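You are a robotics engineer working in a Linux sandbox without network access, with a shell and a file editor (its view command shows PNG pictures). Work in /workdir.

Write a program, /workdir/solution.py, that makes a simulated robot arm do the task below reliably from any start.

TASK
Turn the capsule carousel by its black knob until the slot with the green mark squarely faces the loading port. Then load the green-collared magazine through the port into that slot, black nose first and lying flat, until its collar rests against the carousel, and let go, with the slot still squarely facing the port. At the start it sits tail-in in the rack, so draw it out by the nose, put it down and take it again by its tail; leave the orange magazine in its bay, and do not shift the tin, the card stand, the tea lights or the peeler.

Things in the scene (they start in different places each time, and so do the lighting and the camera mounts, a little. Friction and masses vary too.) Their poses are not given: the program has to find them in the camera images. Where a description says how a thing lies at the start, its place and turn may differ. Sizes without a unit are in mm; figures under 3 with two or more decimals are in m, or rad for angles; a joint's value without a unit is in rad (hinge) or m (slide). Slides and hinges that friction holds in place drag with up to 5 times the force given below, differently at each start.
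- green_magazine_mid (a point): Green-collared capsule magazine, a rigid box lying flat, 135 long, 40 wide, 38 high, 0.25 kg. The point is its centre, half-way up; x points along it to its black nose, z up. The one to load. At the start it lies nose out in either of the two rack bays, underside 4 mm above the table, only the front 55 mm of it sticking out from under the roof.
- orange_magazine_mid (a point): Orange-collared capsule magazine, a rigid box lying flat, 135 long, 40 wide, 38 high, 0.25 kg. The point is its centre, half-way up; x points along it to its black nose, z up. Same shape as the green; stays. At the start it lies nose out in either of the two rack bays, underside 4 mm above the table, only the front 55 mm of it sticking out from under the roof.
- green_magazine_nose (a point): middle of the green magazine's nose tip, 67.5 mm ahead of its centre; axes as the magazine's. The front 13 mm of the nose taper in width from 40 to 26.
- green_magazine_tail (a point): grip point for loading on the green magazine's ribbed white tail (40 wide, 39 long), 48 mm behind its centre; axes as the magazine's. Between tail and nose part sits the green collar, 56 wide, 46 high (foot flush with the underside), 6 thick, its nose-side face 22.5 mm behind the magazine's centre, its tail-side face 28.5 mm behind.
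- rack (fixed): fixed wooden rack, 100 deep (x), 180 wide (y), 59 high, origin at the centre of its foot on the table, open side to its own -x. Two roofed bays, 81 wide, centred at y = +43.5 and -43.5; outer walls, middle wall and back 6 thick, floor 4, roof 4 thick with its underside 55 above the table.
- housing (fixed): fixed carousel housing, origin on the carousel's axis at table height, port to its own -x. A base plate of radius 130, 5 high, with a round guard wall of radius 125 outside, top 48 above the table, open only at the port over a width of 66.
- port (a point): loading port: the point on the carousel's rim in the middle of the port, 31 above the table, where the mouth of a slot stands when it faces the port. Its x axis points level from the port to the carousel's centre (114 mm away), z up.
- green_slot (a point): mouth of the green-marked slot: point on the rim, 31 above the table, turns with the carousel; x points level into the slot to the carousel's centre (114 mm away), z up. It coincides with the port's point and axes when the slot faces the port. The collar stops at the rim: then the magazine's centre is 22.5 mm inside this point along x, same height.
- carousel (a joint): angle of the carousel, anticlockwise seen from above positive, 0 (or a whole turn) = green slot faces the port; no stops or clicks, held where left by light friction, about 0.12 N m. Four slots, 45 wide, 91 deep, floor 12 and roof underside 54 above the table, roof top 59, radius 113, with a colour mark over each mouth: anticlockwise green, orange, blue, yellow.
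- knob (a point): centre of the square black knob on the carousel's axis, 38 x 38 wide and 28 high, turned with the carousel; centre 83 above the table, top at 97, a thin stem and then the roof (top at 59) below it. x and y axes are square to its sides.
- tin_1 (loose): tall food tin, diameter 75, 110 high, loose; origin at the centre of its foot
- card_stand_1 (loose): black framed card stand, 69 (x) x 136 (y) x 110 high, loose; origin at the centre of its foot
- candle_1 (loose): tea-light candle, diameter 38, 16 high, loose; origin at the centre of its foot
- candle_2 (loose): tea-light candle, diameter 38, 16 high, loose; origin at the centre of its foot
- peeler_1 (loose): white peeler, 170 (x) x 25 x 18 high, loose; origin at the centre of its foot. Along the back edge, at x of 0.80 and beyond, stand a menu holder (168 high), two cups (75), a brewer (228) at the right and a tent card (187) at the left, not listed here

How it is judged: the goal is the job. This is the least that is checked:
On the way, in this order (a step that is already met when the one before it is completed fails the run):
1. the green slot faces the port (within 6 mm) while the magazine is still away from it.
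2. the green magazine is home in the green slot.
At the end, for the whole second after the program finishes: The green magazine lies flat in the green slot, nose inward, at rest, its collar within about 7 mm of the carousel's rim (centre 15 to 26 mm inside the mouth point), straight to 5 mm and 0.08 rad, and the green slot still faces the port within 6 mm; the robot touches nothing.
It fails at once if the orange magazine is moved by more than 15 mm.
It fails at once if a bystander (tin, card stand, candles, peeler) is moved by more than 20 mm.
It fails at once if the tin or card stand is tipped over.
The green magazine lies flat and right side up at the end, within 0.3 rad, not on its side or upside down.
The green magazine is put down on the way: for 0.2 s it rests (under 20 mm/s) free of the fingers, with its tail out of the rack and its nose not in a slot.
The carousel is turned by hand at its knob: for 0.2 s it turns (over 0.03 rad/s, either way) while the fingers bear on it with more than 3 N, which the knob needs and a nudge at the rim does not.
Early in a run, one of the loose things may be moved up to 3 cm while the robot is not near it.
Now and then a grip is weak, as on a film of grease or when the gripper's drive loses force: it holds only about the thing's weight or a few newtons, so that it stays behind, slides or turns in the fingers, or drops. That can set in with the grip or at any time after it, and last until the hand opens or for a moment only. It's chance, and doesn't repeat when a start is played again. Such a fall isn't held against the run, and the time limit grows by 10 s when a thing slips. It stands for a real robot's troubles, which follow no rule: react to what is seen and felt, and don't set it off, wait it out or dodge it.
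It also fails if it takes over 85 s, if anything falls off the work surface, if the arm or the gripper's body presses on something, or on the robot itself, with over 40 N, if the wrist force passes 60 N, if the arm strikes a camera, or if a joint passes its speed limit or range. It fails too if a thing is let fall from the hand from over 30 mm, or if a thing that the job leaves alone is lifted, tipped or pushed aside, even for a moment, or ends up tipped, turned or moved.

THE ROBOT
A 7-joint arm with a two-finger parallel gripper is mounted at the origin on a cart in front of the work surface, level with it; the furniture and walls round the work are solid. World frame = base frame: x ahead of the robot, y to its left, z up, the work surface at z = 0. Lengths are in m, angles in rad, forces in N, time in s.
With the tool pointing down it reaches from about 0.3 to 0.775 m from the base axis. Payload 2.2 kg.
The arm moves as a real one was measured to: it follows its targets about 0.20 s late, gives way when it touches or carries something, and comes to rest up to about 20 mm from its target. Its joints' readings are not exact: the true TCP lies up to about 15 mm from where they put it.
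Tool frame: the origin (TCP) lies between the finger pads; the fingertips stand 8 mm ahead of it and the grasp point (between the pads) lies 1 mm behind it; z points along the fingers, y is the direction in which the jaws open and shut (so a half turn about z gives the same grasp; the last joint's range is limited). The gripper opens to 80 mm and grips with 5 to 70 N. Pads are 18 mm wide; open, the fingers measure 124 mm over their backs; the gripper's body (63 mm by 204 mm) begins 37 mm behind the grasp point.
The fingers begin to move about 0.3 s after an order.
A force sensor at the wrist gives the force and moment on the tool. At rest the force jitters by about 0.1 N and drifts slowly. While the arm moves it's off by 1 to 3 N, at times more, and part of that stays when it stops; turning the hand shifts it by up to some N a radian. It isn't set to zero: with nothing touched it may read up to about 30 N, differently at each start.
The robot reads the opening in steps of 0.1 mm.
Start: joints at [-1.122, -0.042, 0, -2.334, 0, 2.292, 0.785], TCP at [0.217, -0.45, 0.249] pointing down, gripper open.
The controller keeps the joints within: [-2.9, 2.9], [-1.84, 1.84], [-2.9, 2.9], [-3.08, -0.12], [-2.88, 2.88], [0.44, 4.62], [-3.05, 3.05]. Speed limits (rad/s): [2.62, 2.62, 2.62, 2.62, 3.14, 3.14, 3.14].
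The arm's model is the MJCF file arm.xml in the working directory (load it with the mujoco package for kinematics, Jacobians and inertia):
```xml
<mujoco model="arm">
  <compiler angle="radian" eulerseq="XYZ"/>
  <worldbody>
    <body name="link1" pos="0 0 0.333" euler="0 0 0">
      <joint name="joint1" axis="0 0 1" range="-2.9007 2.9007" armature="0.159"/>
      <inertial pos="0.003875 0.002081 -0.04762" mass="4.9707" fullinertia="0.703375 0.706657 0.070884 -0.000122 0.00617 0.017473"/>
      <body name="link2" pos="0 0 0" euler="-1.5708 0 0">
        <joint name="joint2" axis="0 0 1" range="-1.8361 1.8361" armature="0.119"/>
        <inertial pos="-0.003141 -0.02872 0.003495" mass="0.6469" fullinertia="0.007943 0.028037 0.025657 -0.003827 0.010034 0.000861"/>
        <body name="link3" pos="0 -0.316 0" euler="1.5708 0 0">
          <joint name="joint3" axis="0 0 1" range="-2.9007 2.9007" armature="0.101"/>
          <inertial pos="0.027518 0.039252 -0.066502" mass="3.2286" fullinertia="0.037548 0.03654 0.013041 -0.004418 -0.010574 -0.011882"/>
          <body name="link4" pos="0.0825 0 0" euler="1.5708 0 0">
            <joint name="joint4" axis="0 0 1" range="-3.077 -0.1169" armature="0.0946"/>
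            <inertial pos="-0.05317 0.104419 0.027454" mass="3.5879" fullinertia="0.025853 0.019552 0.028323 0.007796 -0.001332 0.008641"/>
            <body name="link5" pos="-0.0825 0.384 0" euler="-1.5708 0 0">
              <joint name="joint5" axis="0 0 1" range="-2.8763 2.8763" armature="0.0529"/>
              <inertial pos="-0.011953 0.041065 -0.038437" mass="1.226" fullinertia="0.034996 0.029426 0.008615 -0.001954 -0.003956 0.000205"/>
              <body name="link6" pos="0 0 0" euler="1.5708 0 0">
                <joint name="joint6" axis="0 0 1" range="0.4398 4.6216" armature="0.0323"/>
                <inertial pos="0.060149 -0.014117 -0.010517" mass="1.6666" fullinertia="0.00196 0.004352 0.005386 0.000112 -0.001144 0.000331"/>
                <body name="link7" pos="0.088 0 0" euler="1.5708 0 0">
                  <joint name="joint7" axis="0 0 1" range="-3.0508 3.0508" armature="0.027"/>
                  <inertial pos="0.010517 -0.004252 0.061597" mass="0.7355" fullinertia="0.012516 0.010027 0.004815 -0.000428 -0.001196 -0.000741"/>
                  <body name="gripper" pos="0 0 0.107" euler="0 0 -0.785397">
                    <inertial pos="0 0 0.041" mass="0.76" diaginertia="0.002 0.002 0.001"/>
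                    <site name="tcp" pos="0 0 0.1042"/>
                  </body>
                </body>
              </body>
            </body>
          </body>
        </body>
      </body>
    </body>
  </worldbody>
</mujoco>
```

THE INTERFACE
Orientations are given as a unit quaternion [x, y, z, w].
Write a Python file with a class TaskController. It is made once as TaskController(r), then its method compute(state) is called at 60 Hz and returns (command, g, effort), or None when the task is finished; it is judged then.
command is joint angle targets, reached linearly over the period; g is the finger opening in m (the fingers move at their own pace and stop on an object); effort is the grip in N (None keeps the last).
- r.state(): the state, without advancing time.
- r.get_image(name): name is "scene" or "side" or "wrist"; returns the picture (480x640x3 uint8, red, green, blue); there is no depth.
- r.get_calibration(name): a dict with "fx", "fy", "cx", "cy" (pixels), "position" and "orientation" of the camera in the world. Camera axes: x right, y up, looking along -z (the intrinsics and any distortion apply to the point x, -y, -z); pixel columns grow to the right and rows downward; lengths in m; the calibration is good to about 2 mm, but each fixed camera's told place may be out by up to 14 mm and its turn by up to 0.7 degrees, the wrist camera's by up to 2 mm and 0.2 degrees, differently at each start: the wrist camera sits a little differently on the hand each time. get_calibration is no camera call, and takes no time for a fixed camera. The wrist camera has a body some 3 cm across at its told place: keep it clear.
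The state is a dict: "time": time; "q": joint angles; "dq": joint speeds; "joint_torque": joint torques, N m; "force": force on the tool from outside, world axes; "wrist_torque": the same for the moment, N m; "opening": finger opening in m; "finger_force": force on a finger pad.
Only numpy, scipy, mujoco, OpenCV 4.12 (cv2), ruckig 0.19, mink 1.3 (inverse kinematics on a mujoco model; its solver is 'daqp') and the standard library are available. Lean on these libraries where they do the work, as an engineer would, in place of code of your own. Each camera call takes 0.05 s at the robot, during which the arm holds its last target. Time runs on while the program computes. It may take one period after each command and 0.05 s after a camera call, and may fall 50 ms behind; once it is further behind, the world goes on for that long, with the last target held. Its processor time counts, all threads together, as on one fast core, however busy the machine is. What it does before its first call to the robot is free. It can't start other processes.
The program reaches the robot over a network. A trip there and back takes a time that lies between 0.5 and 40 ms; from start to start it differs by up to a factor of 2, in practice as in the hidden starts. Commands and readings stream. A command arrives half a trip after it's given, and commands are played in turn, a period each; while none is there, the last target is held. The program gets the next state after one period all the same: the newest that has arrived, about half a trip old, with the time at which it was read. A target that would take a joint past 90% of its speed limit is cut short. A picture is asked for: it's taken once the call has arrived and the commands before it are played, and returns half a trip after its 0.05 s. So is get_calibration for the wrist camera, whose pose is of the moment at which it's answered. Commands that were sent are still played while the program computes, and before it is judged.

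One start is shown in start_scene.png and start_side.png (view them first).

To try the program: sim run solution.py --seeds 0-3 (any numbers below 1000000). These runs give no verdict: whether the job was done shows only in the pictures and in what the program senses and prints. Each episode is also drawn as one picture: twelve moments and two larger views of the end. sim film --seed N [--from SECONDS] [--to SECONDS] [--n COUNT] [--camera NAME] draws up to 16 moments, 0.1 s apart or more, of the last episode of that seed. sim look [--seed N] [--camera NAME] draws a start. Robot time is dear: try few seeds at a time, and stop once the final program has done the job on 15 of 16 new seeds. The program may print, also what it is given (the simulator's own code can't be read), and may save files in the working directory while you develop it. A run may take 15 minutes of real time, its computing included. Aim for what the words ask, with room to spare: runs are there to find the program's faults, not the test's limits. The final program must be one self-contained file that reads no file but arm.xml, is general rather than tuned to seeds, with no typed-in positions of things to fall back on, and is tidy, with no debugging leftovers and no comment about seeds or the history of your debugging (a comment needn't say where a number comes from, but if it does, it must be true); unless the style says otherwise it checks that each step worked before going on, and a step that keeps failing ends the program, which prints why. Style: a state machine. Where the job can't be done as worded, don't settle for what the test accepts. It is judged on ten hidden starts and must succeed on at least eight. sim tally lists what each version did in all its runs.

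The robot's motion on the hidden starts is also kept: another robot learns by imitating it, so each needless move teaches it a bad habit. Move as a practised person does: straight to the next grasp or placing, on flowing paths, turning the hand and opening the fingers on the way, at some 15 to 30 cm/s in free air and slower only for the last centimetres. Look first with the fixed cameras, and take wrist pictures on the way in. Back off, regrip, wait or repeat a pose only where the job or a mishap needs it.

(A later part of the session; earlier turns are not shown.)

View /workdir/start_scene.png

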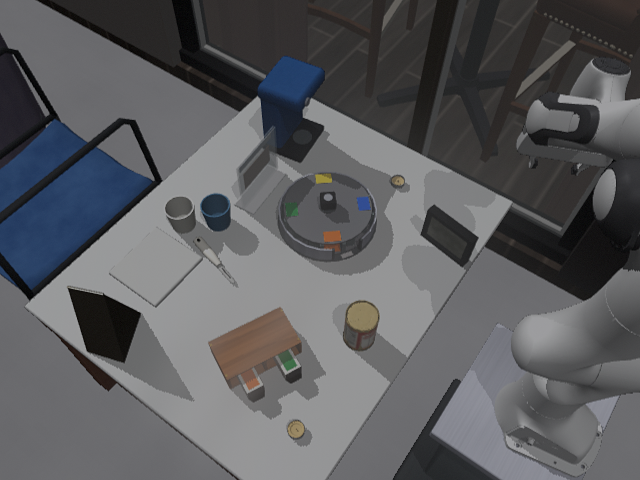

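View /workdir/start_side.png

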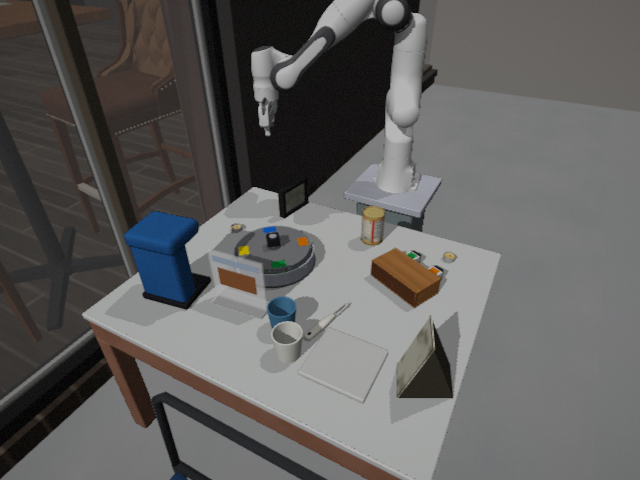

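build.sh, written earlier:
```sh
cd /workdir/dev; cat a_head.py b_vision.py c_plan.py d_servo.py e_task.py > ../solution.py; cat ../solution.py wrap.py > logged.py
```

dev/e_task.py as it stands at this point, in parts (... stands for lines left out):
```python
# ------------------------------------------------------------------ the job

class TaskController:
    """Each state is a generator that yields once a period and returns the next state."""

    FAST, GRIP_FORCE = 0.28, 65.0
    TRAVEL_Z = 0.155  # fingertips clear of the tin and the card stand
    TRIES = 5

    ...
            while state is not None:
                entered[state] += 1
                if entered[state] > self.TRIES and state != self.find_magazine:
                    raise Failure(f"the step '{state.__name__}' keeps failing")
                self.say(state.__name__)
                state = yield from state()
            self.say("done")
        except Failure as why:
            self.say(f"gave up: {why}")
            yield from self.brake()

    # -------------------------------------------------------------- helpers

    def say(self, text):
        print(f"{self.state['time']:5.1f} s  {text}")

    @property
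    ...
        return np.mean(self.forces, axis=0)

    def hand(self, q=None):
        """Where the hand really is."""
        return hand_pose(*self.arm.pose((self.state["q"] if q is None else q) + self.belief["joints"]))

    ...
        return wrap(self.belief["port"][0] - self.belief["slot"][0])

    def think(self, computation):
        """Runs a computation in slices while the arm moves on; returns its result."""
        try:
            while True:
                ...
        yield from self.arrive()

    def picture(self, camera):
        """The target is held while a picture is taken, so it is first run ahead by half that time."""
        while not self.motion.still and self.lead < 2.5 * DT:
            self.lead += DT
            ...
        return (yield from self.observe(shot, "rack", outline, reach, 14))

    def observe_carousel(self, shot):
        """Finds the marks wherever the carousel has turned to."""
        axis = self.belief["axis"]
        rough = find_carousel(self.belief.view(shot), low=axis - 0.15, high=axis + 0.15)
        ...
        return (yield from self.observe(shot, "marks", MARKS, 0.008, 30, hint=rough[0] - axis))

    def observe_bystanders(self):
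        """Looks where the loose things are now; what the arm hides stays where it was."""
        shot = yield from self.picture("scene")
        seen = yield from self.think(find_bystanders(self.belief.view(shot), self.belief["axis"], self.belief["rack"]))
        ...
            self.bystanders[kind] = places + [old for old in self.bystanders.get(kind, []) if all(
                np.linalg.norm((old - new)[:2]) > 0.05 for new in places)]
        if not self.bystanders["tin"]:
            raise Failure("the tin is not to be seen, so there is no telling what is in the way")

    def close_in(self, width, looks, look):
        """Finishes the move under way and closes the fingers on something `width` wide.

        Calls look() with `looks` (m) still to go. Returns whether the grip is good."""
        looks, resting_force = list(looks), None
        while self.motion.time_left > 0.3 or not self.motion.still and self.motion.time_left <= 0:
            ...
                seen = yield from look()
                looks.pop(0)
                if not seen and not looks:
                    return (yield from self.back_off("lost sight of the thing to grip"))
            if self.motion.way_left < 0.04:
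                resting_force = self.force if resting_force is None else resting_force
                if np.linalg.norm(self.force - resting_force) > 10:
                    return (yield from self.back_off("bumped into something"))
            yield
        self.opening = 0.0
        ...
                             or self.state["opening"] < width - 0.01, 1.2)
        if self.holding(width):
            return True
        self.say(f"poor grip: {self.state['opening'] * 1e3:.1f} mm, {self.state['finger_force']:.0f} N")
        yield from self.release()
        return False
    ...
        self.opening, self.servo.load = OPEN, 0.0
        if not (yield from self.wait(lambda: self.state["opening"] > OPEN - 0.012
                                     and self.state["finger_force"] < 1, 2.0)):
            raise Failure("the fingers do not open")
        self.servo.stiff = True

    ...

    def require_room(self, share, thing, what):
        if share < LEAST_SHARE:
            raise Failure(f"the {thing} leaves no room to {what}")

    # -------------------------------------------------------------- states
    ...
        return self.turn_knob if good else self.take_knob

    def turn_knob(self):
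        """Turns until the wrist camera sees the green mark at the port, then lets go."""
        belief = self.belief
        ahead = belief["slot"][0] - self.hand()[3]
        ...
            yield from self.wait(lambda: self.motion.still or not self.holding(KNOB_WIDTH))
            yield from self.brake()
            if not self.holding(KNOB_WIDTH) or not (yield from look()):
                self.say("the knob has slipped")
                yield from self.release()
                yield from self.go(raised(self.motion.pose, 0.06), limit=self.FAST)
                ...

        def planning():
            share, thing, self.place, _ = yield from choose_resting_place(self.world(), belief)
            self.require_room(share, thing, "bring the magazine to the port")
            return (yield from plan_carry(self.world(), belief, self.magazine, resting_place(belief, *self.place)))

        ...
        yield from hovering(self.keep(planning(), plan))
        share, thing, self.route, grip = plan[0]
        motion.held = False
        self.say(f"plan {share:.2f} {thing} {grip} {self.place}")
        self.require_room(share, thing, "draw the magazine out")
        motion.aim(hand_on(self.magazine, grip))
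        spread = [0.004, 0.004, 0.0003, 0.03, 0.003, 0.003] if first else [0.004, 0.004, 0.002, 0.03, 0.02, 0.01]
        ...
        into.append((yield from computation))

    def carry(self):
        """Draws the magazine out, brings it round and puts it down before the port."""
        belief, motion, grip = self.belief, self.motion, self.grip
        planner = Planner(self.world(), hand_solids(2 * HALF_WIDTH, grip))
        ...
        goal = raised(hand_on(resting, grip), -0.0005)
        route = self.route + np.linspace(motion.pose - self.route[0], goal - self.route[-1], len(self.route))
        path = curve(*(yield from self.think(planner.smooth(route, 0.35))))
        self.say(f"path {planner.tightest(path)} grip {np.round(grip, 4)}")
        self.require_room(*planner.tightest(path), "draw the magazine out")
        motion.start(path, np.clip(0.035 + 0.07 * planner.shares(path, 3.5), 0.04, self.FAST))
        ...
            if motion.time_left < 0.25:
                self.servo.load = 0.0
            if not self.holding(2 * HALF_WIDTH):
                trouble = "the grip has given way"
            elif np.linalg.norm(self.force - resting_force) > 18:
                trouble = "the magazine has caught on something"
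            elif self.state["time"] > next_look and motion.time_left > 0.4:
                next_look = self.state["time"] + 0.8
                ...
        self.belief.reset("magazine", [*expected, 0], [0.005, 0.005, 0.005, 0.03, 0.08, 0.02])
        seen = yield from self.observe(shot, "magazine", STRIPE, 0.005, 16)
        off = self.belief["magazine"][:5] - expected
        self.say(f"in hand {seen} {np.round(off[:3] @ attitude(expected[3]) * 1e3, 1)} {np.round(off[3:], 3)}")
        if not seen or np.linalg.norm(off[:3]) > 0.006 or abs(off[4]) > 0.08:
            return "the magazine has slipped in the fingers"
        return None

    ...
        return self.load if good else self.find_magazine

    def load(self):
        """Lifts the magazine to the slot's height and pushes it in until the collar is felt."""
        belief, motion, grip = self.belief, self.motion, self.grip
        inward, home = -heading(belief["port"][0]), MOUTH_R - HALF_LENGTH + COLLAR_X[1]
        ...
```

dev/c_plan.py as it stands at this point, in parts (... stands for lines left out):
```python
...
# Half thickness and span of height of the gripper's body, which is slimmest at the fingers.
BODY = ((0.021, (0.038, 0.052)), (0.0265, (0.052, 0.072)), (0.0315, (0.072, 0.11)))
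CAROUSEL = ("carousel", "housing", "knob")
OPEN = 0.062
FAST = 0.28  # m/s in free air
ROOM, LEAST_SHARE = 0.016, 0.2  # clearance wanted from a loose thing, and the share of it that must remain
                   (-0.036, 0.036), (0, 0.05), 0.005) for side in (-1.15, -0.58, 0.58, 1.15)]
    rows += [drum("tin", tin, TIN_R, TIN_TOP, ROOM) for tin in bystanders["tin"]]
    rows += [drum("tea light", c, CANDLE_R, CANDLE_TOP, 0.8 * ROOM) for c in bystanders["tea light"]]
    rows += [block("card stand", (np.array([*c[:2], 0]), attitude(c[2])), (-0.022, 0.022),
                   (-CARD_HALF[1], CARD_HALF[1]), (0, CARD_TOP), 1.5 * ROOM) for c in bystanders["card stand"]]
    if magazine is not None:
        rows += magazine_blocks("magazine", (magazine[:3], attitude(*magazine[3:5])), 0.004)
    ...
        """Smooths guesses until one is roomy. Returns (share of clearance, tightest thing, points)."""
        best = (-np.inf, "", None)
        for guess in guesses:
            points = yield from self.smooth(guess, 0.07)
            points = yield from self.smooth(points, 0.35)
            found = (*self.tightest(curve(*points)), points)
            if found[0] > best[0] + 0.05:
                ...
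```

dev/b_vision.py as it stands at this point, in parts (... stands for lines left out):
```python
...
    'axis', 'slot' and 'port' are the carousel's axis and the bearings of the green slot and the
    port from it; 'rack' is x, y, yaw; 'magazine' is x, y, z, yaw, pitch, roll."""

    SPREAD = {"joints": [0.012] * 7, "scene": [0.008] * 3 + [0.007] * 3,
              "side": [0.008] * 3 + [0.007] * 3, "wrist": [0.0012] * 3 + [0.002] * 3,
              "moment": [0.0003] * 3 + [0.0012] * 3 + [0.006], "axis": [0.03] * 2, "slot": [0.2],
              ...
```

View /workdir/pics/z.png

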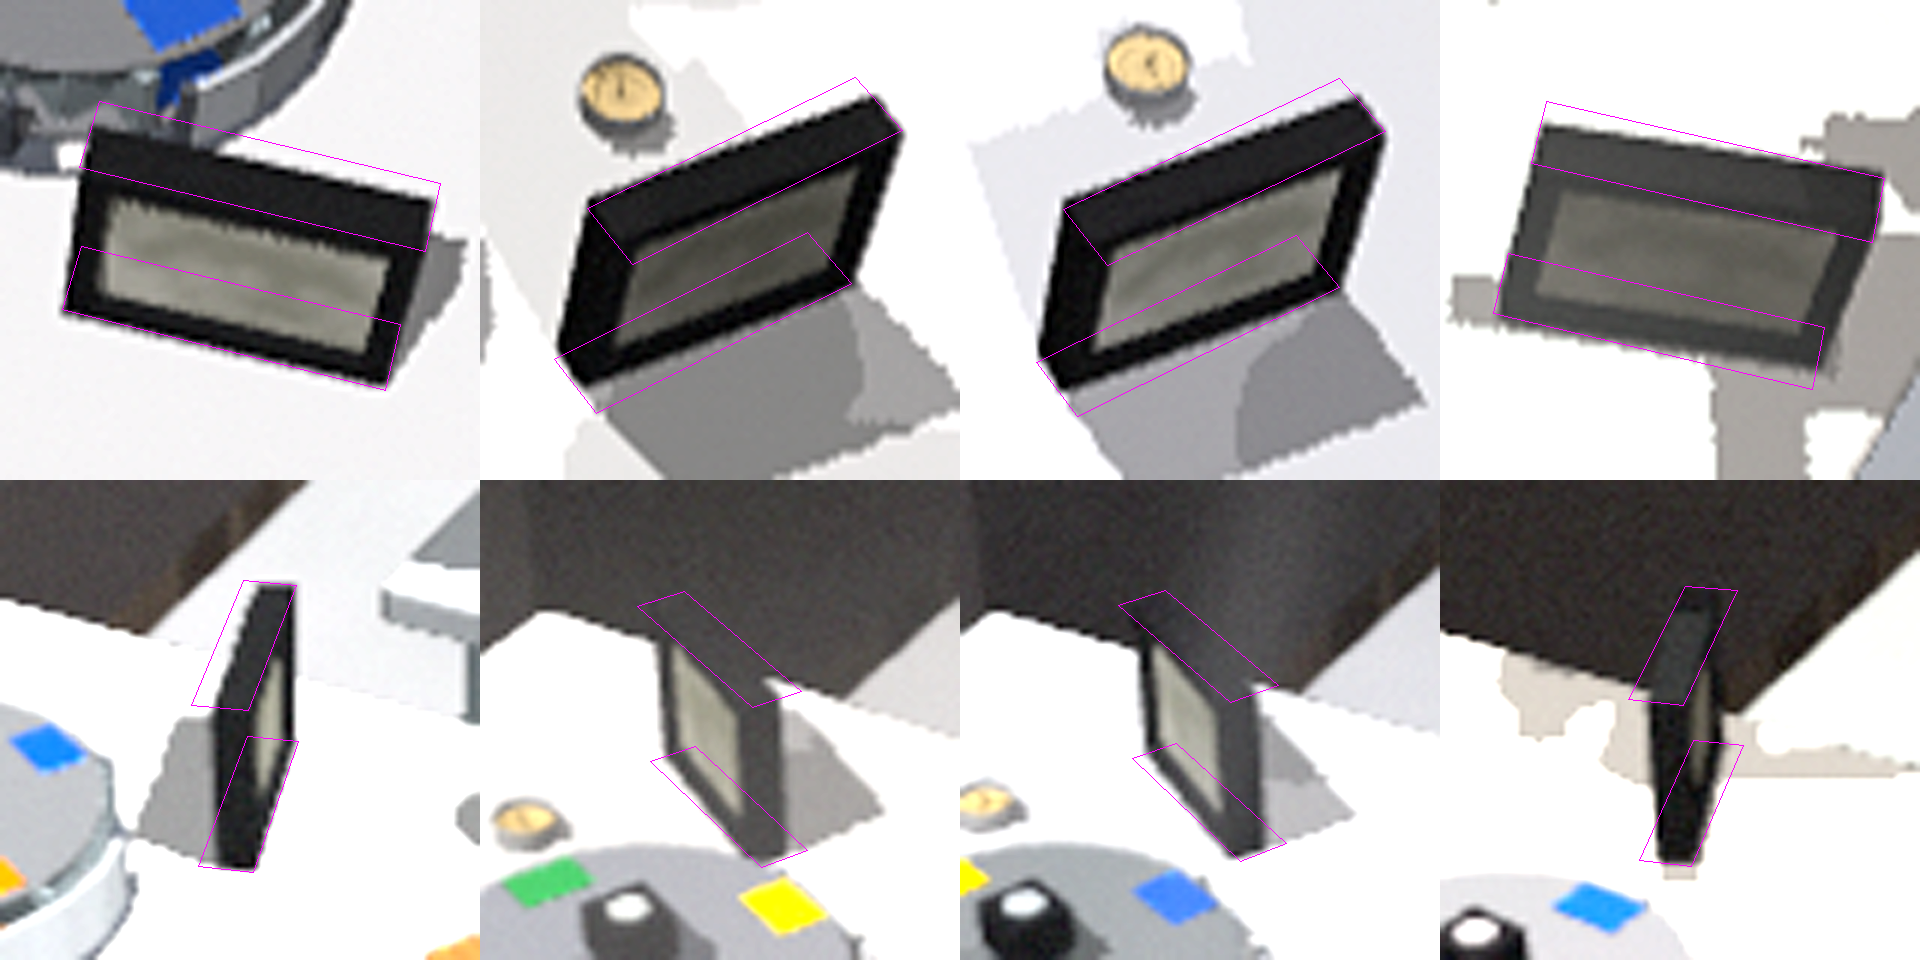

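```bash
cd /workdir/dev; sed -i 's/CARD_HALF, CARD_TOP = (0.016, 0.068), 0.110.*/CARD_HALF, CARD_TOP = (0.011, 0.068), 0.110  # its upright frame, as the cameras see it/' a_head.py; sed -i 's/(-0.022, 0.022),$/(-0.013, 0.013),/; s/1.5 \* ROOM) for c/1.25 * ROOM) for c/' c_plan.py
python tv.py 0 | grep -v "True True True True"; python tp.py | awk '$3<0.6 || /FAIL/ || /carry (-|0\.[0-5])/ || !/ \(-0.[0-9]*, 0.0\) \|/' | cut -c1-140
cat > e_task.py <<'E'
# ------------------------------------------------------------------ the job

class TaskController:
    """Each state is a generator that yields once a period and returns the next state.

    survey > take_knob > turn_knob > take_nose > carry > find_magazine > take_tail > load > look_over.
    After a mishap, find_magazine and look_over see how things lie and go back to the step that fits."""

    GRIP_FORCE = 65.0
    TRAVEL_Z = 0.155  # of the TCP, clear of the tin and the card stand
    TRIES = 5

    def __init__(self, robot):
        self.robot, self.arm = robot, Arm()
        self.state = robot.state()
        q = np.array(self.state["q"])
        self.belief = Belief(self.arm, {n: robot.get_calibration(n) for n in ("scene", "side", "wrist")}, q)
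        self.motion, self.servo = Motion(self.arm, q), Servo(self.arm, q)
        self.clock, self.lead, self.deadline = self.state["time"], 0.0, 0.0
        self.opening, self.forces = OPEN, deque(maxlen=4)
        self.bystanders, self.green_bay = {}, 0
        self.magazine = None  # x, y, z, yaw, pitch where it was last let go or seen
        self.grip = None  # None until the magazine is first taken
        self.route = self.place = self.slant = None
        self.machine = self.run()

    def compute(self, state):
        self.state, self.deadline = state, time.process_time() + 0.008
        self.forces.append(np.array(state["force"]))
        try:
            next(self.machine)
        except StopIteration:
            return None
        due = self.state["time"] + self.lead
        self.clock = max(self.clock, due - 8 * DT)
        while self.clock < due - 0.4 * DT:
            self.clock += DT
            self.servo.follow(self.clock, self.motion.step(self.belief["joints"]))
        return self.servo.command(self.state), self.opening, self.GRIP_FORCE

    def run(self):
        state, entered = self.survey, Counter()
        try:
            while state is not None:
                entered[state] += 1
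                if entered[state] > self.TRIES * (2 if state in (self.find_magazine, self.look_over) else 1):
                    raise Failure(f"the step '{state.__name__}' keeps failing")
                self.say(state.__name__)
                state = yield from state()
            self.say("done")
        except Failure as why:
            self.say(f"gave up: {why}")
            yield from self.brake()

    # -------------------------------------------------------------- knowing

    def say(self, text):
        print(f"{self.state['time']:5.1f} s  {text}")

    @property
    def force(self):
        return np.mean(self.forces, axis=0)

    def hand(self, q=None):
        """Where the hand really is."""
        return hand_pose(*self.arm.pose((self.state["q"] if q is None else q) + self.belief["joints"]))

    def world(self, magazine=None):
        return world_solids(self.belief, self.bystanders, self.green_bay, magazine)

    def slot_angle(self):
        """What the carousel has still to turn."""
        return wrap(self.belief["port"][0] - self.belief["slot"][0])

    def slot_faces_port(self, within):
        self.say(f"the green slot is {self.slot_angle() * MOUTH_R * 1e3:+.1f} mm from the port")
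        return abs(self.slot_angle()) * MOUTH_R < within

    def in_bay(self):
        position, rotation = self.belief.pose("rack")
        centre = position + rotation @ (-0.0375, self.green_bay * BAY_Y, RACK_FLOOR + HALF_HEIGHT)
        return np.array([*centre, self.belief["rack"][2] + np.pi, 0])

    def holding(self, width=2 * HALF_WIDTH):
        return abs(self.state["opening"] - width) < 0.003 and self.state["finger_force"] > 0.3 * self.GRIP_FORCE

    def think(self, computation, meanwhile=lambda: None):
        """Runs a computation in slices while the arm moves on; returns its result."""
        try:
            while True:
                next(computation)
                if time.process_time() > self.deadline:
                    meanwhile()
                    yield
        except StopIteration as end:
            return end.value

    # -------------------------------------------------------------- looking

    def picture(self, camera):
        """The target is held while a picture is taken, so it is first run ahead by half that time."""
        while not self.motion.still and self.lead < 2.5 * DT:
            self.lead += DT
            yield
        before = self.robot.state()
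        image = self.robot.get_image(camera)
        self.state = after = self.robot.state()
        self.lead, self.deadline = 0.0, time.process_time() + 0.03
        joints = CubicHermiteSpline([before["time"], after["time"]], [before["q"], after["q"]],
                                    [before["dq"], after["dq"]])
        moment = after["time"] - 0.054
        return Shot(camera, image, joints(moment), joints(moment, 1))

    def observe(self, *fit, **options):
        return (yield from self.think(self.belief.observe(*fit, **options)))

    def observe_rack(self, shot, reach):
        position, rotation = self.belief.pose("rack")
        outline = rack_outline((self.belief.view(shot).position - position) @ rotation)
        return (yield from self.observe(shot, "rack", outline, reach, 14))

    def observe_carousel(self, shot):
        """Finds the marks wherever the carousel has turned to."""
        axis = self.belief["axis"]
        rough = find_carousel(self.belief.view(shot), low=axis - 0.15, high=axis + 0.15)
        if rough is None:
            return False
        if abs(wrap(rough[1] - self.belief["slot"][0])) > 0.06:
            self.belief.reset("slot", rough[1])
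        return (yield from self.observe(shot, "marks", MARKS, 0.008, 30, hint=rough[0] - axis))

    def observe_slot(self, shot):
        """Measures afresh a slot that should be about where it was left."""
        left = self.belief["slot"]
        self.belief.reset("slot", left, [0.08])
        seen = yield from self.observe(shot, "marks", MARKS, 0.01, 16)
        return seen or (yield from self.observe_carousel(shot))

    def observe_bystanders(self):
        """Looks where the loose things are now; what the arm hides stays where it was."""
        view = self.belief.view((yield from self.picture("scene")))
        seen = yield from self.think(find_bystanders(view, self.belief["axis"], self.belief["rack"]))
        for kind, places in seen.items():
            self.bystanders[kind] = places + [old for old in self.bystanders.get(kind, []) if all(
                np.linalg.norm((old - new)[:2]) > 0.05 for new in places)]
        if not self.bystanders["tin"]:
            raise Failure("the tin is not to be seen, so there is no telling what is in the way")

    def observe_magazine(self, shot, reach, spin):
        """Finds the free magazine within reach (m) and spin of where it was."""
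        belief = self.belief
        rough = yield from self.think(match_magazine(belief.view(shot), self.magazine, reach, spin, belief["axis"]))
        if rough is None:
            return False
        in_slot = is_in_slot(belief, rough)
        belief.reset("magazine", [*rough, 0], [0.006, 0.006, 0.005, 0.06, 0.06 if in_slot else 0.02, 0.01])
        if not (yield from self.observe(shot, "magazine", MAGAZINE, 0.005, 14)):
            return False
        self.magazine = belief["magazine"][:5]
        if not in_slot and depth_in_rack(belief, self.magazine) < 0 and self.magazine[2] < HALF_HEIGHT + 0.003:
            self.magazine[[2, 4]] = HALF_HEIGHT, 0
        self.say(f"lies {np.round(belief['magazine'], 4)} rough {np.round(rough, 3)}")
        return True

    def slipped(self, outline, least):
        """Whether the wrist camera sees the magazine elsewhere than in the grip it was taken with."""
        shot = yield from self.picture("wrist")
        expected = magazine_in(self.hand(shot.q), self.grip)
        self.belief.reset("magazine", [*expected, 0], [0.005, 0.005, 0.005, 0.03, 0.08, 0.02])
        seen = yield from self.observe(shot, "magazine", outline, 0.004, least)
        off = self.belief["magazine"][:5] - expected
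        self.say(f"in hand {seen} {np.round(off[:3] @ attitude(expected[3]) * 1e3, 1)} {np.round(off[3:], 3)}")
        return not seen or np.linalg.norm(off[:3]) > 0.005 or abs(off[4]) > 0.06

    # -------------------------------------------------------------- acting

    def wait(self, condition, timeout=15.0):
        end = self.state["time"] + timeout
        while not condition() and self.state["time"] < end:
            yield
        return condition()

    def brake(self):
        self.motion.held = True
        yield from self.wait(lambda: self.motion.still)
        yield from self.wait(lambda: False, Servo.DELAY)

    def follow(self, path, limit):
        """Follows a path to its end, or until something is in the way."""
        resting_force = self.force
        self.motion.start(path, limit)
        yield from self.wait(lambda: self.motion.still or np.linalg.norm(self.force - resting_force) > 20)
        yield from self.brake()

    def go(self, *points, limit=0.12):
        yield from self.follow(curve(self.motion.pose, *points), limit)

    def set_off_to(self, goal):
        """Starts the open hand on the lowest clear way to a grip on the magazine."""
        start, planner = self.motion.pose, Planner(self.world(self.magazine), hand_solids(OPEN))
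        needed = min(0.7, 0.9 * planner.tightest(np.array([start, goal]))[0])
        ways = [curve(start, goal)] + [arch(start, goal, max(start[2], goal[2]) + hop) for hop in (0.035, 0.07)]
        near = np.linalg.norm((goal - start)[:2]) < 0.13
        clear = (way for way in ways if near and planner.tightest(way[::4])[0] >= needed)
        way = next(clear, arch(start, goal, self.TRAVEL_Z))
        self.motion.start(way, np.maximum(planner.safe_speeds(way), 0.12))

    def close_in(self, width, look=None):
        """Finishes the move under way and closes the fingers on something `width` wide.

        Calls look() twice on the way in. Returns whether the grip is good."""
        motion, resting_force = self.motion, None
        looks = [way for way in (0.13, 0.065) if look and way < motion.way_left + 0.03]
        while motion.time_left > 0.28:
            if looks and motion.way_left < looks[0]:
                looks.pop(0)
                if not (yield from look()) and not looks:
                    return (yield from self.back_off("lost sight of the thing to grip"))
            if motion.way_left < 0.04:
                resting_force = self.force if resting_force is None else resting_force
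                if np.linalg.norm(self.force - resting_force) > 10:
                    return (yield from self.back_off("bumped into something"))
            yield
        self.opening = 0.0
        yield from self.wait(lambda: self.state["finger_force"] > 0.7 * self.GRIP_FORCE
                             or self.state["opening"] < width - 0.01, 0.9)
        if self.holding(width):
            return True
        self.say(f"poor grip: {self.state['opening'] * 1e3:.1f} mm, {self.state['finger_force']:.0f} N")
        yield from self.release()
        return False

    def back_off(self, why):
        self.say(why)
        yield from self.brake()
        yield from self.go(raised(self.motion.pose, 0.03))
        return False

    def release(self):
        self.opening, self.servo.load = OPEN, 0.0
        if not (yield from self.wait(lambda: self.state["opening"] > OPEN - 0.014
                                     and self.state["finger_force"] < 1, 2.0)):
            raise Failure("the fingers do not open")
        self.servo.free, self.servo.integral = np.ones(7), np.zeros(7)

    def set_down(self, path):
        """After a slip: lowers the magazine, if it is still there, at the first clear spot of the path."""
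        planner = Planner(self.world(), hand_solids(OPEN, self.grip))

        def lying(hand):
            magazine = magazine_in(hand, self.grip)
            magazine[[2, 4]] = HALF_HEIGHT + RACK_FLOOR * (depth_in_rack(self.belief, magazine) > 0.02), 0
            return magazine

        self.magazine = lying(self.hand())
        yield from self.brake()
        if self.state["opening"] > 2 * HALF_WIDTH - 0.005:
            first = np.linalg.norm((path - self.motion.pose) * Planner.SCALE, axis=1).argmin()
            for stop in [*range(first, len(path), 6), len(path) - 1]:
                self.magazine = lying(path[stop])
                landing = hand_on(self.magazine, self.grip)
                if planner.tightest(np.linspace(path[stop], landing, 6))[0] > 0.6:
                    break
            yield from self.go(*path[first + 1:stop:3], path[stop], landing, limit=0.1)
        yield from self.release()

    def require_room(self, share, thing, what):
        if share < LEAST_SHARE:
            raise Failure(f"the {thing} leaves no room to {what}")

    # -------------------------------------------------------------- states

    def survey(self):
        """Finds the carousel, the port, the rack and the green magazine's bay with the scene camera."""
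        belief = self.belief
        shot = yield from self.picture("scene")
        carousel, rack = find_carousel(belief.view(shot)), find_rack(belief.view(shot))
        if carousel is None or rack is None:
            self.say("the carousel or the rack with the green magazine is not to be seen")
            return self.survey
        belief.reset("axis", carousel[0])
        belief.reset("slot", carousel[1])
        belief.reset("rack", rack[0])
        seen = yield from self.observe(shot, "marks", MARKS, 0.008, 50)
        port = find_port(belief.view(shot), belief["axis"])
        if not seen or port is None or not (yield from self.observe_rack(shot, 0.007)):
            self.say("the marks, the port or the rack cannot be made out")
            return self.survey
        belief.reset("port", port, [0.05])
        yield from self.observe(shot, "tab", TAB, 0.005, 12)
        position, rotation = belief.pose("rack")
        self.green_bay = np.sign((rack[1] - position[:2]) @ rotation[:2, 1])
        return self.take_knob

    def take_knob(self):
        """Grips the knob by the pair of sides that leaves the hand the least turning to do."""
        belief, start = self.belief, self.motion.pose
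        middle, sweep = bearing(belief["axis"]) + np.pi / 4, self.slot_angle()
        yaws = [yaw for yaw in belief["slot"][0] + np.arange(-8, 9) * np.pi / 2
                if max(abs(yaw - middle), abs(yaw + sweep - middle)) < 2.8]
        yaw = min(yaws, key=lambda y: abs(y - start[3]) + 0.9 * abs(y + sweep - wrap(belief["rack"][2])))
        offset = yaw - belief["slot"][0]

        def knob():
            return np.array([*belief["axis"], KNOB_Z + 0.002, yaw + wrap(belief["slot"][0] + offset - yaw), 0])

        def look():
            seen = yield from self.observe_carousel((yield from self.picture("wrist")))
            self.motion.aim(knob())
            return seen

        goal = knob()
        if start[2] > self.TRAVEL_Z - 0.02:
            over = goal + (start - goal) * (0.25, 0.25, 0.75, 0.15, 0)
            drop = min(start[2] - goal[2], 0.11)
            path = curve(start, over, *(raised(goal, share * drop) for share in (0.9, 0.55, 0.25, 0)))
        else:
            path = arch(start, goal, self.TRAVEL_Z)
        self.motion.start(path, FAST)
        return self.turn_knob if (yield from self.close_in(KNOB_WIDTH, look)) else self.regain_knob

    def turn_knob(self):
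        """Turns until the wrist camera sees the green mark at the port, then lets go."""
        belief, motion = self.belief, self.motion
        ahead = belief["slot"][0] - self.hand()[3]
        self.servo.free = np.eye(7)[6]
        for within in (0.0012, 0.0015, 0.002):
            motion.start(curve(motion.pose, motion.pose + (0, 0, 0, self.slot_angle(), 0)), FAST)
            yield from self.wait(lambda: motion.still or not self.holding(KNOB_WIDTH))
            yield from self.brake()
            belief.reset("slot", self.hand()[3] + ahead)
            if not self.holding(KNOB_WIDTH) or not (yield from self.observe_slot((yield from self.picture("wrist")))):
                self.say("the knob has slipped")
                break
            if self.slot_faces_port(within):
                self.opening = OPEN
                yield from self.observe_bystanders()
                yield from self.release()
                return self.take_nose if self.grip is None else self.look_over
        yield from self.release()
        return self.regain_knob

    def regain_knob(self):
        """Lifts the hand off the knob and sees how the carousel stands."""
        yield from self.go(raised(self.motion.pose, 0.14 - self.motion.pose[2]), limit=FAST)
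        yield from self.observe_carousel((yield from self.picture("wrist")))
        return self.take_knob

    def take_nose(self):
        """Goes to the nose, planning the carry on the way, and grips it."""
        belief, motion = self.belief, self.motion
        untouched = self.grip is None
        if untouched:
            self.magazine = self.in_bay()
            self.set_off_to(hand_on(self.magazine, NOSE_GRIPS[0]))
            if not (yield from self.check_slot_in_passing()):
                yield from self.brake()
                return self.take_knob

        def plan():
            share, thing, self.place = yield from choose_resting_place(self.world(), belief)
            self.say(f"place {share:.2f} {thing} {self.place}")
            self.require_room(share, thing, "bring the magazine to the port")
            return (yield from plan_carry(self.world(), belief, self.magazine, resting_place(belief, *self.place)))

        def hover():
            motion.held = motion.way_left < 0.2

        share, thing, self.route, grip = yield from self.think(plan(), hover)
        self.say(f"plan {share:.2f} {thing} {grip}")
        self.require_room(share, thing, "draw the magazine out")
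        if not untouched:
            self.set_off_to(hand_on(self.magazine, grip))
        motion.held = False
        motion.aim(hand_on(self.magazine, grip))
        belief.reset("magazine", [*self.magazine, 0], [0.004, 0.004, 0.0005 if untouched else 0.002, 0.03, 0.005, 0.005])

        def look():
            shot, before = (yield from self.picture("wrist")), belief["rack"]
            if untouched:
                yield from self.observe_rack(shot, 0.012)
            seen = yield from self.observe(shot, "magazine", NOSE, 0.009, 12, hint=(belief["rack"] - before)[:2])
            self.magazine = belief["magazine"][:5]
            motion.aim(hand_on(self.magazine, grip))
            return seen

        good = yield from self.close_in(2 * HALF_WIDTH, look)
        self.grip = grip_of(self.hand(), self.magazine)
        return self.carry if good else self.find_magazine

    def check_slot_in_passing(self):
        """Whether the slot, now let go, faces the port; seen as the camera passes over them."""
        def over_port():
            camera = self.motion.pose[:3] + attitudes(self.motion.pose) @ self.belief.mount["wrist"][0]
            return (camera[:2] - self.belief["axis"]) @ heading(self.belief["port"][0])[:2] > 0.13

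        yield from self.wait(lambda: over_port() or self.motion.way_left < 0.2)
        shot = yield from self.picture("wrist")
        if not (yield from self.observe_slot(shot)):
            return True
        yield from self.observe(shot, "tab", TAB, 0.004, 12)
        return self.slot_faces_port(0.0035)

    def carry(self):
        """Draws the magazine out, brings it round and puts it down before the port."""
        motion, grip = self.motion, self.grip
        planner = Planner(self.world(), hand_solids(2 * HALF_WIDTH, grip))
        resting = resting_place(self.belief, *self.place)
        goal = raised(hand_on(resting, grip), -0.0005)
        route = self.route + np.linspace(motion.pose - self.route[0], goal - self.route[-1], len(self.route))
        path = curve(*(yield from self.think(planner.smooth(route, FIRM))))
        self.say(f"path {planner.tightest(path)} grip {np.round(grip, 4)}")
        self.require_room(*planner.tightest(path), "draw the magazine out")
        motion.start(path, planner.safe_speeds(path))
        self.servo.load, resting_force = WEIGHT, self.force
        next_look, trouble = self.state["time"] + 0.6, None
        while motion.time_left > 0.12 and trouble is None:
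            yield
            if not self.holding():
                trouble = "the grip has given way"
            elif np.linalg.norm(self.force - resting_force) > 18:
                trouble = "the magazine has caught on something"
            elif self.state["time"] > next_look and motion.time_left > 0.4:
                next_look = self.state["time"] + 0.8
                if (yield from self.slipped(MAGAZINE, 20)):
                    trouble = "the magazine has slipped in the fingers"
        if trouble is None:
            self.magazine = resting
            yield from self.release()
        else:
            self.say(trouble)
            yield from self.set_down(path)
        return self.find_magazine

    def find_magazine(self):
        """Sees, from where the hand has let go of the nose, how the magazine lies."""
        if (yield from self.observe_magazine((yield from self.picture("wrist")), 0.04, 0.25)):
            return self.take_nose if depth_in_rack(self.belief, self.magazine) > 0 else self.take_tail
        return self.look_over

    def take_tail(self):
        """Takes the magazine by its tail, if the way from there into the slot is clear."""
        if is_in_slot(self.belief, self.magazine):
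            grip, self.slant = (TAIL_GRIPS[0][0], TAIL_GRIPS[0][1], max(self.grip[2], TAIL_GRIPS[2][2])), self.slant or 0.0
        else:
            _, share, thing, grip, self.slant = yield from self.think(
                choose_loading(self.world(), self.belief, self.magazine))
            self.say(f"tail {share:.2f} {thing} {grip} {self.slant}")
            if share < 0.75 * LEAST_SHARE:
                return self.take_nose
        self.set_off_to(hand_on(self.magazine, grip))
        good = yield from self.close_in(2 * HALF_WIDTH)
        self.grip = grip_of(self.hand(), self.magazine)
        return self.load if good else self.look_over

    def load(self):
        """Lifts the magazine to the slot's height and pushes it in until the collar is felt."""
        belief, motion, grip, slant = self.belief, self.motion, self.grip, self.slant
        inward, entry = -heading(belief["port"][0]), entry_depth(slant)

        def at(depth, higher=0.0):
            return hand_on(in_port(belief, depth, slant, SLOT_Z + higher), grip)

        def depth_of(hand):
            return nose_in_port(belief, magazine_in(hand, grip))[0]

        def push(lead_in, begin, higher):
            inside = [at(depth, higher * (depth < 0.02)) for depth in np.arange(begin + 0.001, HOME_DEPTH + 0.012, 0.001)]
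            path = np.vstack([lead_in, inside])
            depths = [depth_of(pose) for pose in path]
            limit = np.interp(depths, (-0.06, entry - 0.003, 0.006, 0.025, HOME_DEPTH - 0.018, HOME_DEPTH - 0.003),
                              (0.2, 0.035, 0.035, 0.09 - 0.1 * abs(slant), 0.09, 0.02))
            motion.start(path, limit)

        self.servo.load = WEIGHT
        if is_in_slot(belief, self.magazine):
            begin = depth_of(motion.pose)
            way_back = None
            push(curve(motion.pose, at(begin), samples=10), begin, 0.0)
        else:
            way_back = way_to_port(belief, motion.pose, grip, slant, 60)[::-1]
            push(way_back[::-1], entry, 0.0)
            yield from self.wait(lambda: depth_of(motion.pose) > entry - 0.003 and self.hand()[2] > at(entry)[2] - 0.006
                                 or not self.holding())
            if not self.holding() or (yield from self.slipped(TAIL, 9)):
                self.say("the magazine has slipped in the fingers")
                yield from self.put_back(way_back)
                return self.look_over

        for higher in (0.0025, -0.0025, None):
            resting_force = self.force

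            def resisted():
                short = HOME_DEPTH - depth_of(self.hand())
                self.servo.free = np.ones(7) * (short > HOME_DEPTH - 0.02)
                return (resting_force - self.force) @ inward > (3 if short < 0.003 else 7 if short > 0.08 else 12)

            yield from self.wait(lambda: resisted() or motion.still or not self.holding())
            depth = depth_of(self.hand())
            self.say(f"stopped {1e3 * (HOME_DEPTH - depth):.1f} short, force {np.round(self.force - resting_force, 1)}")
            if depth > 0.01 or higher is None or not self.holding():
                break
            self.say("the nose has caught at the mouth")
            yield from self.brake()
            yield from self.go(at(entry, higher))
            if (yield from self.slipped(TAIL, 9)):
                break
            push(motion.pose, entry, higher)
        if depth < 0.03 and way_back is not None:
            yield from self.put_back(way_back)
        else:
            self.magazine = in_port(belief, min(depth, HOME_DEPTH), slant, SLOT_Z - 0.002)
            motion.start(curve(motion.pose, at(depth + 0.001, -0.001)), 0.1)
            yield from self.release()
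        return self.look_over

    def put_back(self, way_back):
        """Backs the magazine out of the port and lays it where it was taken from."""
        yield from self.brake()
        if self.state["opening"] > 2 * HALF_WIDTH - 0.005:
            first = np.linalg.norm((way_back - self.motion.pose) * Planner.SCALE, axis=1).argmin()
            yield from self.go(*way_back[first::6], way_back[-1], limit=0.08)
        yield from self.release()

    def look_over(self):
        """Lifts the hand away, sees how the magazine and the slot stand, and picks the next step."""
        belief, start = self.belief, self.motion.pose
        if np.linalg.norm((start - self.magazine)[:2]) < 0.07:
            height = max(0.14 - start[2], 0.01)
            yield from self.go(raised(start, 0.6 * height), raised(start, height) * (1, 1, 1, 1, 0), limit=FAST)
        else:
            over = hand_on(self.magazine, TAIL_GRIPS[0]) * (1, 1, 0, 1, 0)
            climb = raised(start, max(self.TRAVEL_Z - start[2], 0.01))
            yield from self.go(climb, climb, raised(over, self.TRAVEL_Z), limit=FAST)
        shot = yield from self.picture("wrist")
        slot_seen = yield from self.observe_slot(shot)
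        if not (yield from self.observe_magazine(shot, 0.11, 0.9)):
            for camera in ("scene", "side"):
                view = belief.view((yield from self.picture(camera)))
                rough = yield from self.think(match_magazine(view, self.magazine, 0.25, np.pi, belief["axis"]))
                if rough is not None and np.linalg.norm((rough - self.magazine)[:4] * Planner.SCALE[:4]) > 0.03:
                    self.magazine = rough
                    return self.look_over
            raise Failure("the green magazine is not to be seen lying right side up")
        in_slot = is_in_slot(belief, self.magazine)
        short = HOME_DEPTH - nose_in_port(belief, self.magazine)[0]
        if in_slot:
            self.say(f"the collar is {short * 1e3:.1f} mm from the rim")
        if in_slot and short > 0.0035:
            return self.take_tail
        if slot_seen and not self.slot_faces_port(0.004):
            return self.take_knob
        if in_slot:
            return None if slot_seen else self.look_over
        return self.take_nose if depth_in_rack(belief, self.magazine) > 0 else self.take_tail
E
sed -i 's/self.smooth(guess, 0.07)/self.smooth(guess, FIRM \/ 5)/; s/self.smooth(points, 0.35)/self.smooth(points, FIRM)/; s/^OPEN = 0.062/FIRM = 0.35  # weight of clearance against the shortness of a path\nOPEN = 0.062/' c_plan.py
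sed -i 's/"joints": \[0.012\] \* 7/"joints": [0.012] * 4 + [0.02] * 3/' b_vision.py
sh build.sh; cd ..; sim run dev/logged.py --seeds 1,4,5,6
```

```text
2 rest -1.46 tin (1.1, -0.025) (-0.38, 0.0) | carry -0.27 tin 0.35 z 0.118 pitch [0.318 0.426]  t 0.38 0.63 FAIL
3 rest -1.50 card stand (0.0, 0.0) (-0.0, 0.0) | carry -1.45 card stand 0.00 z 0.257 pitch [-0.3    0.002]  t 0.45 0.77 FAIL
11 rest 0.45 tin (1.1, 0.025) (-0.38, 0.12) | carry 0.63 rack 0.20 z 0.102 pitch [0.199 0.817]  t 0.18 0.85 
12 rest 0.91 tin (-0.25, -0.0) (-0.0, -0.25) | carry 0.95 orange magazine 0.00 z 0.018 pitch [-0.001  0.005]  t 0.08 0.03 
14 rest 1.00  (0.0, 0.0) (-0.0, 0.0) | carry -0.93 tin 0.35 z 0.083 pitch [0.317 0.412]  t 0.02 0.81 FAIL
16 rest 1.00  (0.0, 0.0) (-0.0, 0.0) | carry 0.45 rack 0.20 z 0.082 pitch [0.149 0.311]  t 0.02 0.56 
19 rest 0.50 rack (0.0, 0.0) (-0.2, 0.0) | carry 0.88 tin 0.00 z 0.065 pitch [-0.009  0.006]  t 0.04 0.06 
21 rest 0.42 tin (0.0, 0.0) (-0.38, 0.0) | carry 0.85 tin 0.00 z 0.069 pitch [-0.     0.063]  t 0.11 0.05 
29 rest 0.89 tin (-0.25, -0.025) (-0.38, -0.12) | carry 0.84 tin 0.00 z 0.070 pitch [-0.     0.371]  t 0.12 0.05 
32 rest -0.36 tin (-0.25, 0.025) (-0.38, -0.38) | carry 0.64 tin 0.00 z 0.018 pitch [-0.007  0.006]  t 0.37 0.79 FAIL
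35 rest -1.88 tin (0.0, 0.0) (-0.0, 0.0) | carry -1.81 tin 0.00 z 0.261 pitch [-0.245  0.054]  t 0.49 0.58 FAIL
40 rest 0.30 tin (0.25, 0.025) (-0.38, 0.0) | carry 0.86 tin 0.00 z 0.065 pitch [-0.005  0.01 ]  t 0.21 0.09 
42 rest 0.71 card stand (-0.25, -0.0) (-0.38, -0.12) | carry 0.68 rack 0.00 z 0.126 pitch [-0.003  0.327]  t 0.13 0.19 
44 rest 0.06 card stand (0.0, 0.0) (-0.0, 0.0) | carry 0.06 card stand 0.00 z 0.064 pitch [-0.     0.014]  t 0.36 0.72 FAIL
45 rest 0.00 tin (-0.25, -0.025) (-0.38, 0.0) | carry 0.47 tin 0.00 z 0.067 pitch [-0.02  0.01]  t 0.33 0.77 FAIL
46 rest 0.90 card stand (-0.25, -0.0) (-0.0, -0.12) | carry 0.97 tin 0.00 z 0.070 pitch [-0.033  0.002]  t 0.03 0.09 
47 rest 0.50 rack (0.25, 0.025) (-0.2, 0.0) | carry 0.86 tin 0.00 z 0.066 pitch [-0.006  0.01 ]  t 0.09 0.07 
48 rest 0.50 tin (-0.8, -0.025) (-0.38, 0.0) | carry 0.70 tin 0.00 z 0.080 pitch [-0.018  0.017]  t 0.24 0.06 
53 rest -1.28 tin (1.1, -0.025) (-0.38, 0.12) | carry 0.10 tin 0.35 z 0.080 pitch [0.344 0.394]  t 0.42 0.78 FAIL
57 rest 0.28 card stand (-0.25, -0.0) (-0.38, -0.12) | carry 0.72 card stand 0.35 z 0.069 pitch [0.31  0.355]  t 0.28 0.49 
58 rest 0.64 tin (0.8, 0.0) (-0.38, 0.0) | carry 0.17 orange magazine 0.20 z 0.135 pitch [0.2   1.096]  t 0.10 0.82 FAIL
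60 rest -0.11 tin (-0.25, -0.025) (-0.38, 0.0) | carry 0.71 tin 0.00 z 0.084 pitch [-0.002  0.07 ]  t 0.34 0.11 FAIL
63 rest 0.00 tin (0.0, 0.0) (-0.38, 0.0) | carry 0.17 tin 0.00 z 0.065 pitch [-0.001  0.276]  t 0.26 0.95 FAIL
seed 1: ran (26.64 s, 0.09 s of it while the program computed)
  peaks (forces smoothed over 0.04 s; joint_speed as a share of its limit): {'wrist_N': 7.0, 'joint_speed': 0.59}
  printed:
      0.0 s  survey
      0.1 s  take_knob
      3.8 s  turn_knob
      6.5 s  the green slot is -0.4 mm from the port
      7.0 s  take_nose
      8.9 s  place 1.00  (0.0, 0.0)
     10.2 s  plan 0.63 tin (0.038, 0.01, 0.0)
     12.3 s  carry
     12.3 s  path (0.6300375319857939, 'tin') grip [0.0382 0.0103 0.001 ]
     13.1 s  in hand True [ 0.4 -0.2  0. ] [-0.001 -0.004]
     13.9 s  in hand True [ 0.4 -0.2 -0.3] [-0.002 -0.012]
     14.7 s  in hand True [ 0.4 -0.3 -0.3] [ 0.002 -0.011]
     15.5 s  in hand True [ 0.6 -0.3 -0.5] [-0.001 -0.015]
     16.3 s  in hand True [ 0.6 -0.4 -0.6] [-0.002 -0.016]
     17.1 s  in hand True [ 0.4 -0.4 -0.4] [-0.002 -0.013]
     17.9 s  in hand True [-0.1 -0.3  0.3] [-0.    -0.007]
     18.7 s  find_magazine
     18.8 s  lies [ 4.639e-01 -3.840e-02  1.930e-02  5.846e+00 -5.600e-03  2.000e-03] rough [ 0.464 -0.039  0.019  5.85   0.   ]
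     18.8 s  take_tail
     18.8 s  tail 1.00  (-0.049, 0.009, -0.38) 0.0
     20.6 s  load
     21.3 s  in hand True [ 0.6 -0.1  0.7] [ 0.008 -0.018]
     23.2 s  stopped 1.0 short, force [-2.9  1.   0.8]
     23.6 s  look_over
     25.2 s  lies [ 5.6820e-01 -8.6500e-02  3.1800e-02  5.8523e+00 -2.7000e-02 -5.0000e-04] rough [ 0.568 -0.089  0.031  5.769  0.   ]
     25.2 s  the collar is 0.6 mm from the rim
     25.2 s  the green slot is -1.1 mm from the port
     25.2 s  done
    joints [-0.0011  0.0079  0.0051 -0.0037  0.0298  0.0017 -0.0017] wrist [ 0.0003  0.0018 -0.0009  0.0014 -0.0003 -0.0005] scene [-0.0024 -0.0008  0.014  -0.0008  0.0051  0.001 ]
    log r_2328
seed 4: ran (26.04 s, 0.07 s of it while the program computed)
  peaks (forces smoothed over 0.04 s; joint_speed as a share of its limit): {'wrist_N': 8.14, 'joint_speed': 0.51}
  printed:
      0.0 s  survey
      0.1 s  take_knob
      3.7 s  turn_knob
      6.6 s  the green slot is -0.1 mm from the port
      7.2 s  take_nose
      8.5 s  the green slot is -0.7 mm from the port
      8.5 s  place 1.00  (0.0, 0.0)
      8.7 s  plan 0.92 tin (0.038, 0.01, 0.0)
     10.8 s  carry
     10.8 s  path (0.870093496081139, 'tin') grip [0.0382 0.0101 0.0009]
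     11.6 s  in hand True [ 0.8 -0.3  0. ] [0.006 0.043]
     12.4 s  in hand True [-0.  -0.4 -1. ] [ 0.012 -0.019]
     13.2 s  in hand True [-0.  -0.5 -0.9] [ 0.011 -0.018]
     14.1 s  in hand True [ 0.4 -0.3 -5. ] [ 0.001 -0.098]
     14.1 s  the magazine has slipped in the fingers
     15.9 s  find_magazine
     16.0 s  lies [ 5.1660e-01  6.7500e-02  1.8200e-02  5.2092e+00 -1.2700e-02 -1.6000e-03] rough [0.517 0.067 0.019 5.213 0.   ]
     16.0 s  take_tail
     16.0 s  tail -1.72 rack (-0.049, 0.009, -0.38) 0.0
     16.0 s  take_nose
     16.1 s  place 1.00  (0.0, 0.0)
     16.1 s  plan 1.00  (0.038, 0.01, 0.0)
     16.7 s  carry
     16.7 s  path (1.0, '') grip [ 0.0386  0.0108 -0.0007]
     17.5 s  in hand True [-0.6 -0.5 -0.6] [ 0.01  -0.012]
     18.2 s  find_magazine
     18.4 s  lies [ 5.4810e-01  1.1500e-02  1.8100e-02  5.3391e+00 -1.3600e-02 -2.3000e-03] rough [0.547 0.011 0.019 5.333 0.   ]
     18.4 s  take_tail
     18.4 s  tail 1.00  (-0.049, 0.009, -0.0) 0.0
     20.2 s  load
     20.9 s  in hand True [-0.6  0.4  0.5] [ 0.011 -0.018]
     22.8 s  stopped -0.0 short, force [-1.9  2.3  0.6]
     23.2 s  look_over
     24.7 s  lies [ 6.1560e-01 -8.2500e-02  3.1200e-02  5.3441e+00 -2.5600e-02  2.0000e-04] rough [ 0.614 -0.085  0.031  5.333  0.   ]
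     24.7 s  the collar is 0.7 mm from the rim
     24.7 s  the green slot is -0.4 mm from the port
     24.7 s  done
    joints [ 0.0042  0.0069  0.0052 -0.      0.0316 -0.006  -0.001 ] wrist [-0.0009  0.0009 -0.0014  0.0018 -0.001  -0.0005] scene [ 0.0041 -0.0042  0.0031 -0.0033 -0.0038  0.005 ]
    log r_16305
seed 5: ran (25.44 s, 0.06 s of it while the program computed)
  peaks (forces smoothed over 0.04 s; joint_speed as a share of its limit): {'wrist_N': 9.18, 'joint_speed': 0.53}
  printed:
      0.0 s  survey
      0.1 s  take_knob
      3.8 s  turn_knob
      5.6 s  the green slot is -1.3 mm from the port
      6.0 s  the green slot is +0.2 mm from the port
      6.6 s  take_nose
      8.1 s  the green slot is +0.5 mm from the port
      8.1 s  place 1.00  (0.0, 0.0)
      8.2 s  plan 0.83 tin (0.038, 0.01, 0.0)
     10.6 s  carry
     10.6 s  path (0.8493652614825166, 'tin') grip [0.0377 0.0112 0.0015]
     10.8 s  the grip has given way
     12.0 s  find_magazine
     12.1 s  lies [5.4090e-01 4.0920e-01 2.3000e-02 3.1151e+00 3.4000e-03 8.0000e-04] rough [0.541 0.409 0.023 3.117 0.   ]
     12.1 s  take_nose
     12.1 s  place 1.00  (0.0, 0.0)
     12.2 s  plan 0.76 orange magazine (0.038, 0.01, 0.0)
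     12.8 s  carry
     12.8 s  path (0.7704228364899401, 'orange magazine') grip [0.0382 0.0108 0.004 ]
     13.6 s  in hand True [-0.1 -0.3 -0.6] [ 0.006 -0.016]
     14.4 s  in hand True [-0.4 -0.4 -0.3] [ 0.011 -0.019]
     15.2 s  in hand True [-0.5 -0.3  0.2] [ 0.008 -0.006]
     16.0 s  in hand True [-0.5 -0.4  0.2] [ 0.008 -0.007]
     16.8 s  in hand True [-0.6 -0.5  0.1] [ 0.009 -0.009]
     17.6 s  find_magazine
     17.7 s  lies [ 5.2270e-01  2.0400e-02  1.8700e-02  5.4579e+00 -7.0000e-03  3.3000e-03] rough [0.522 0.019 0.019 5.459 0.   ]
     17.7 s  take_tail
     17.7 s  tail 1.00  (-0.049, 0.009, -0.38) 0.0
     19.4 s  load
     20.1 s  in hand True [-0.3  0.   0.6] [ 0.006 -0.02 ]
     22.0 s  stopped 1.2 short, force [-2.4  2.2  0.4]
     22.5 s  look_over
     24.1 s  lies [ 6.0170e-01 -6.5700e-02  3.2200e-02  5.4596e+00 -4.2500e-02  4.0000e-04] rough [ 0.602 -0.068  0.031  5.458  0.   ]
     24.1 s  the collar is 0.8 mm from the rim
     24.1 s  the green slot is +0.1 mm from the port
     24.1 s  done
    joints [ 0.003   0.0049  0.0066 -0.0031  0.0305 -0.0012 -0.0038] wrist [-0.0017  0.0003 -0.     -0.0003 -0.0014 -0.0006] scene [-0.003  -0.0032  0.0082 -0.0082 -0.0012  0.0048]
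    log r_3425
seed 6: ran (27.79 s, 0.07 s of it while the program computed)
  peaks (forces smoothed over 0.04 s; joint_speed as a share of its limit): {'wrist_N': 7.21, 'joint_speed': 0.51}
  printed:
      0.0 s  survey
      0.1 s  take_knob
      3.6 s  turn_knob
      5.3 s  the green slot is +1.5 mm from the port
      5.8 s  the green slot is -0.6 mm from the port
      6.4 s  take_nose
      7.6 s  the green slot is -0.6 mm from the port
      7.7 s  place 1.00  (0.0, 0.0)
      7.7 s  plan 0.78 tea light (0.038, 0.01, 0.0)
     10.3 s  carry
     10.3 s  path (0.8081003166974828, 'tea light') grip [0.0382 0.0111 0.0012]
     11.1 s  in hand True [ 0.4  0.1 -0.5] [ 0.003 -0.015]
     11.9 s  in hand True [ 5.5  0.1 -9.5] [ 0.002 -0.227]
     11.9 s  the magazine has slipped in the fingers
     17.0 s  find_magazine
     17.1 s  lies [ 4.8250e-01  7.4400e-02  1.8200e-02  5.2625e+00 -1.2800e-02 -2.1000e-03] rough [0.482 0.074 0.019 5.268 0.   ]
     17.1 s  take_tail
     17.1 s  tail -2.75 tin (-0.049, 0.009, -0.0) 0.0
     17.1 s  take_nose
     17.2 s  place 1.00  (0.0, 0.0)
     17.2 s  plan 1.00  (0.038, 0.01, 0.0)
     17.9 s  carry
     17.9 s  path (1.0, '') grip [0.0388 0.0113 0.0009]
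     18.7 s  in hand True [ 0.1  0.1 -0.9] [-0.002 -0.018]
     19.6 s  find_magazine
     19.6 s  lies [ 5.0500e-01 -2.3300e-02  1.8400e-02  5.5122e+00 -1.1700e-02 -1.8000e-03] rough [ 0.505 -0.023  0.019  5.517  0.   ]
     19.6 s  take_tail
     19.6 s  tail 1.00  (-0.049, 0.009, -0.38) 0.0
     21.7 s  load
     22.4 s  in hand True [0.1 0.2 0.6] [ 0.001 -0.018]
     24.4 s  stopped 0.3 short, force [-2.5  2.   0.8]
     24.8 s  look_over
     26.4 s  lies [ 5.8790e-01 -1.0320e-01  3.1700e-02  5.5178e+00 -2.1400e-02  1.1000e-03] rough [ 0.59  -0.103  0.031  5.597  0.   ]
     26.4 s  the collar is 0.9 mm from the rim
     26.4 s  the green slot is -1.0 mm from the port
     26.4 s  done
    joints [ 0.0078  0.0095  0.007  -0.0024  0.0303  0.0006  0.0007] wrist [-0.0006  0.0003 -0.0003  0.0022 -0.0006 -0.0002] scene [-0.0052 -0.0058  0.0038 -0.0068  0.0036 -0.0014]
    log r_7568
seed 1 drawn, picture: /workdir/pics/film_71_1.png
seed 4 drawn, picture: /workdir/pics/film_71_4.png
seed 5 drawn, picture: /workdir/pics/film_71_5.png
seed 6 drawn, picture: /workdir/pics/film_71_6.png
4 run
Traceback (most recent call last):
  File "/workdir/dev/tv.py", line 16, in <module>
    yaw=B['rack'][2]+np.pi; B.reset('magazine',[*(st-.033*heading(yaw)[:2]),.023,yaw,0,0],[.02,.02,.0003,.04,.002,.002]); o4=run(B.observe(sh,'magazine',STRIPE_END,.006,10))
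                                                                                                                                                         ^^^^^^^^^^
NameError: name 'STRIPE_END' is not defined. Did you mean: 'STRIPE_X'?
```

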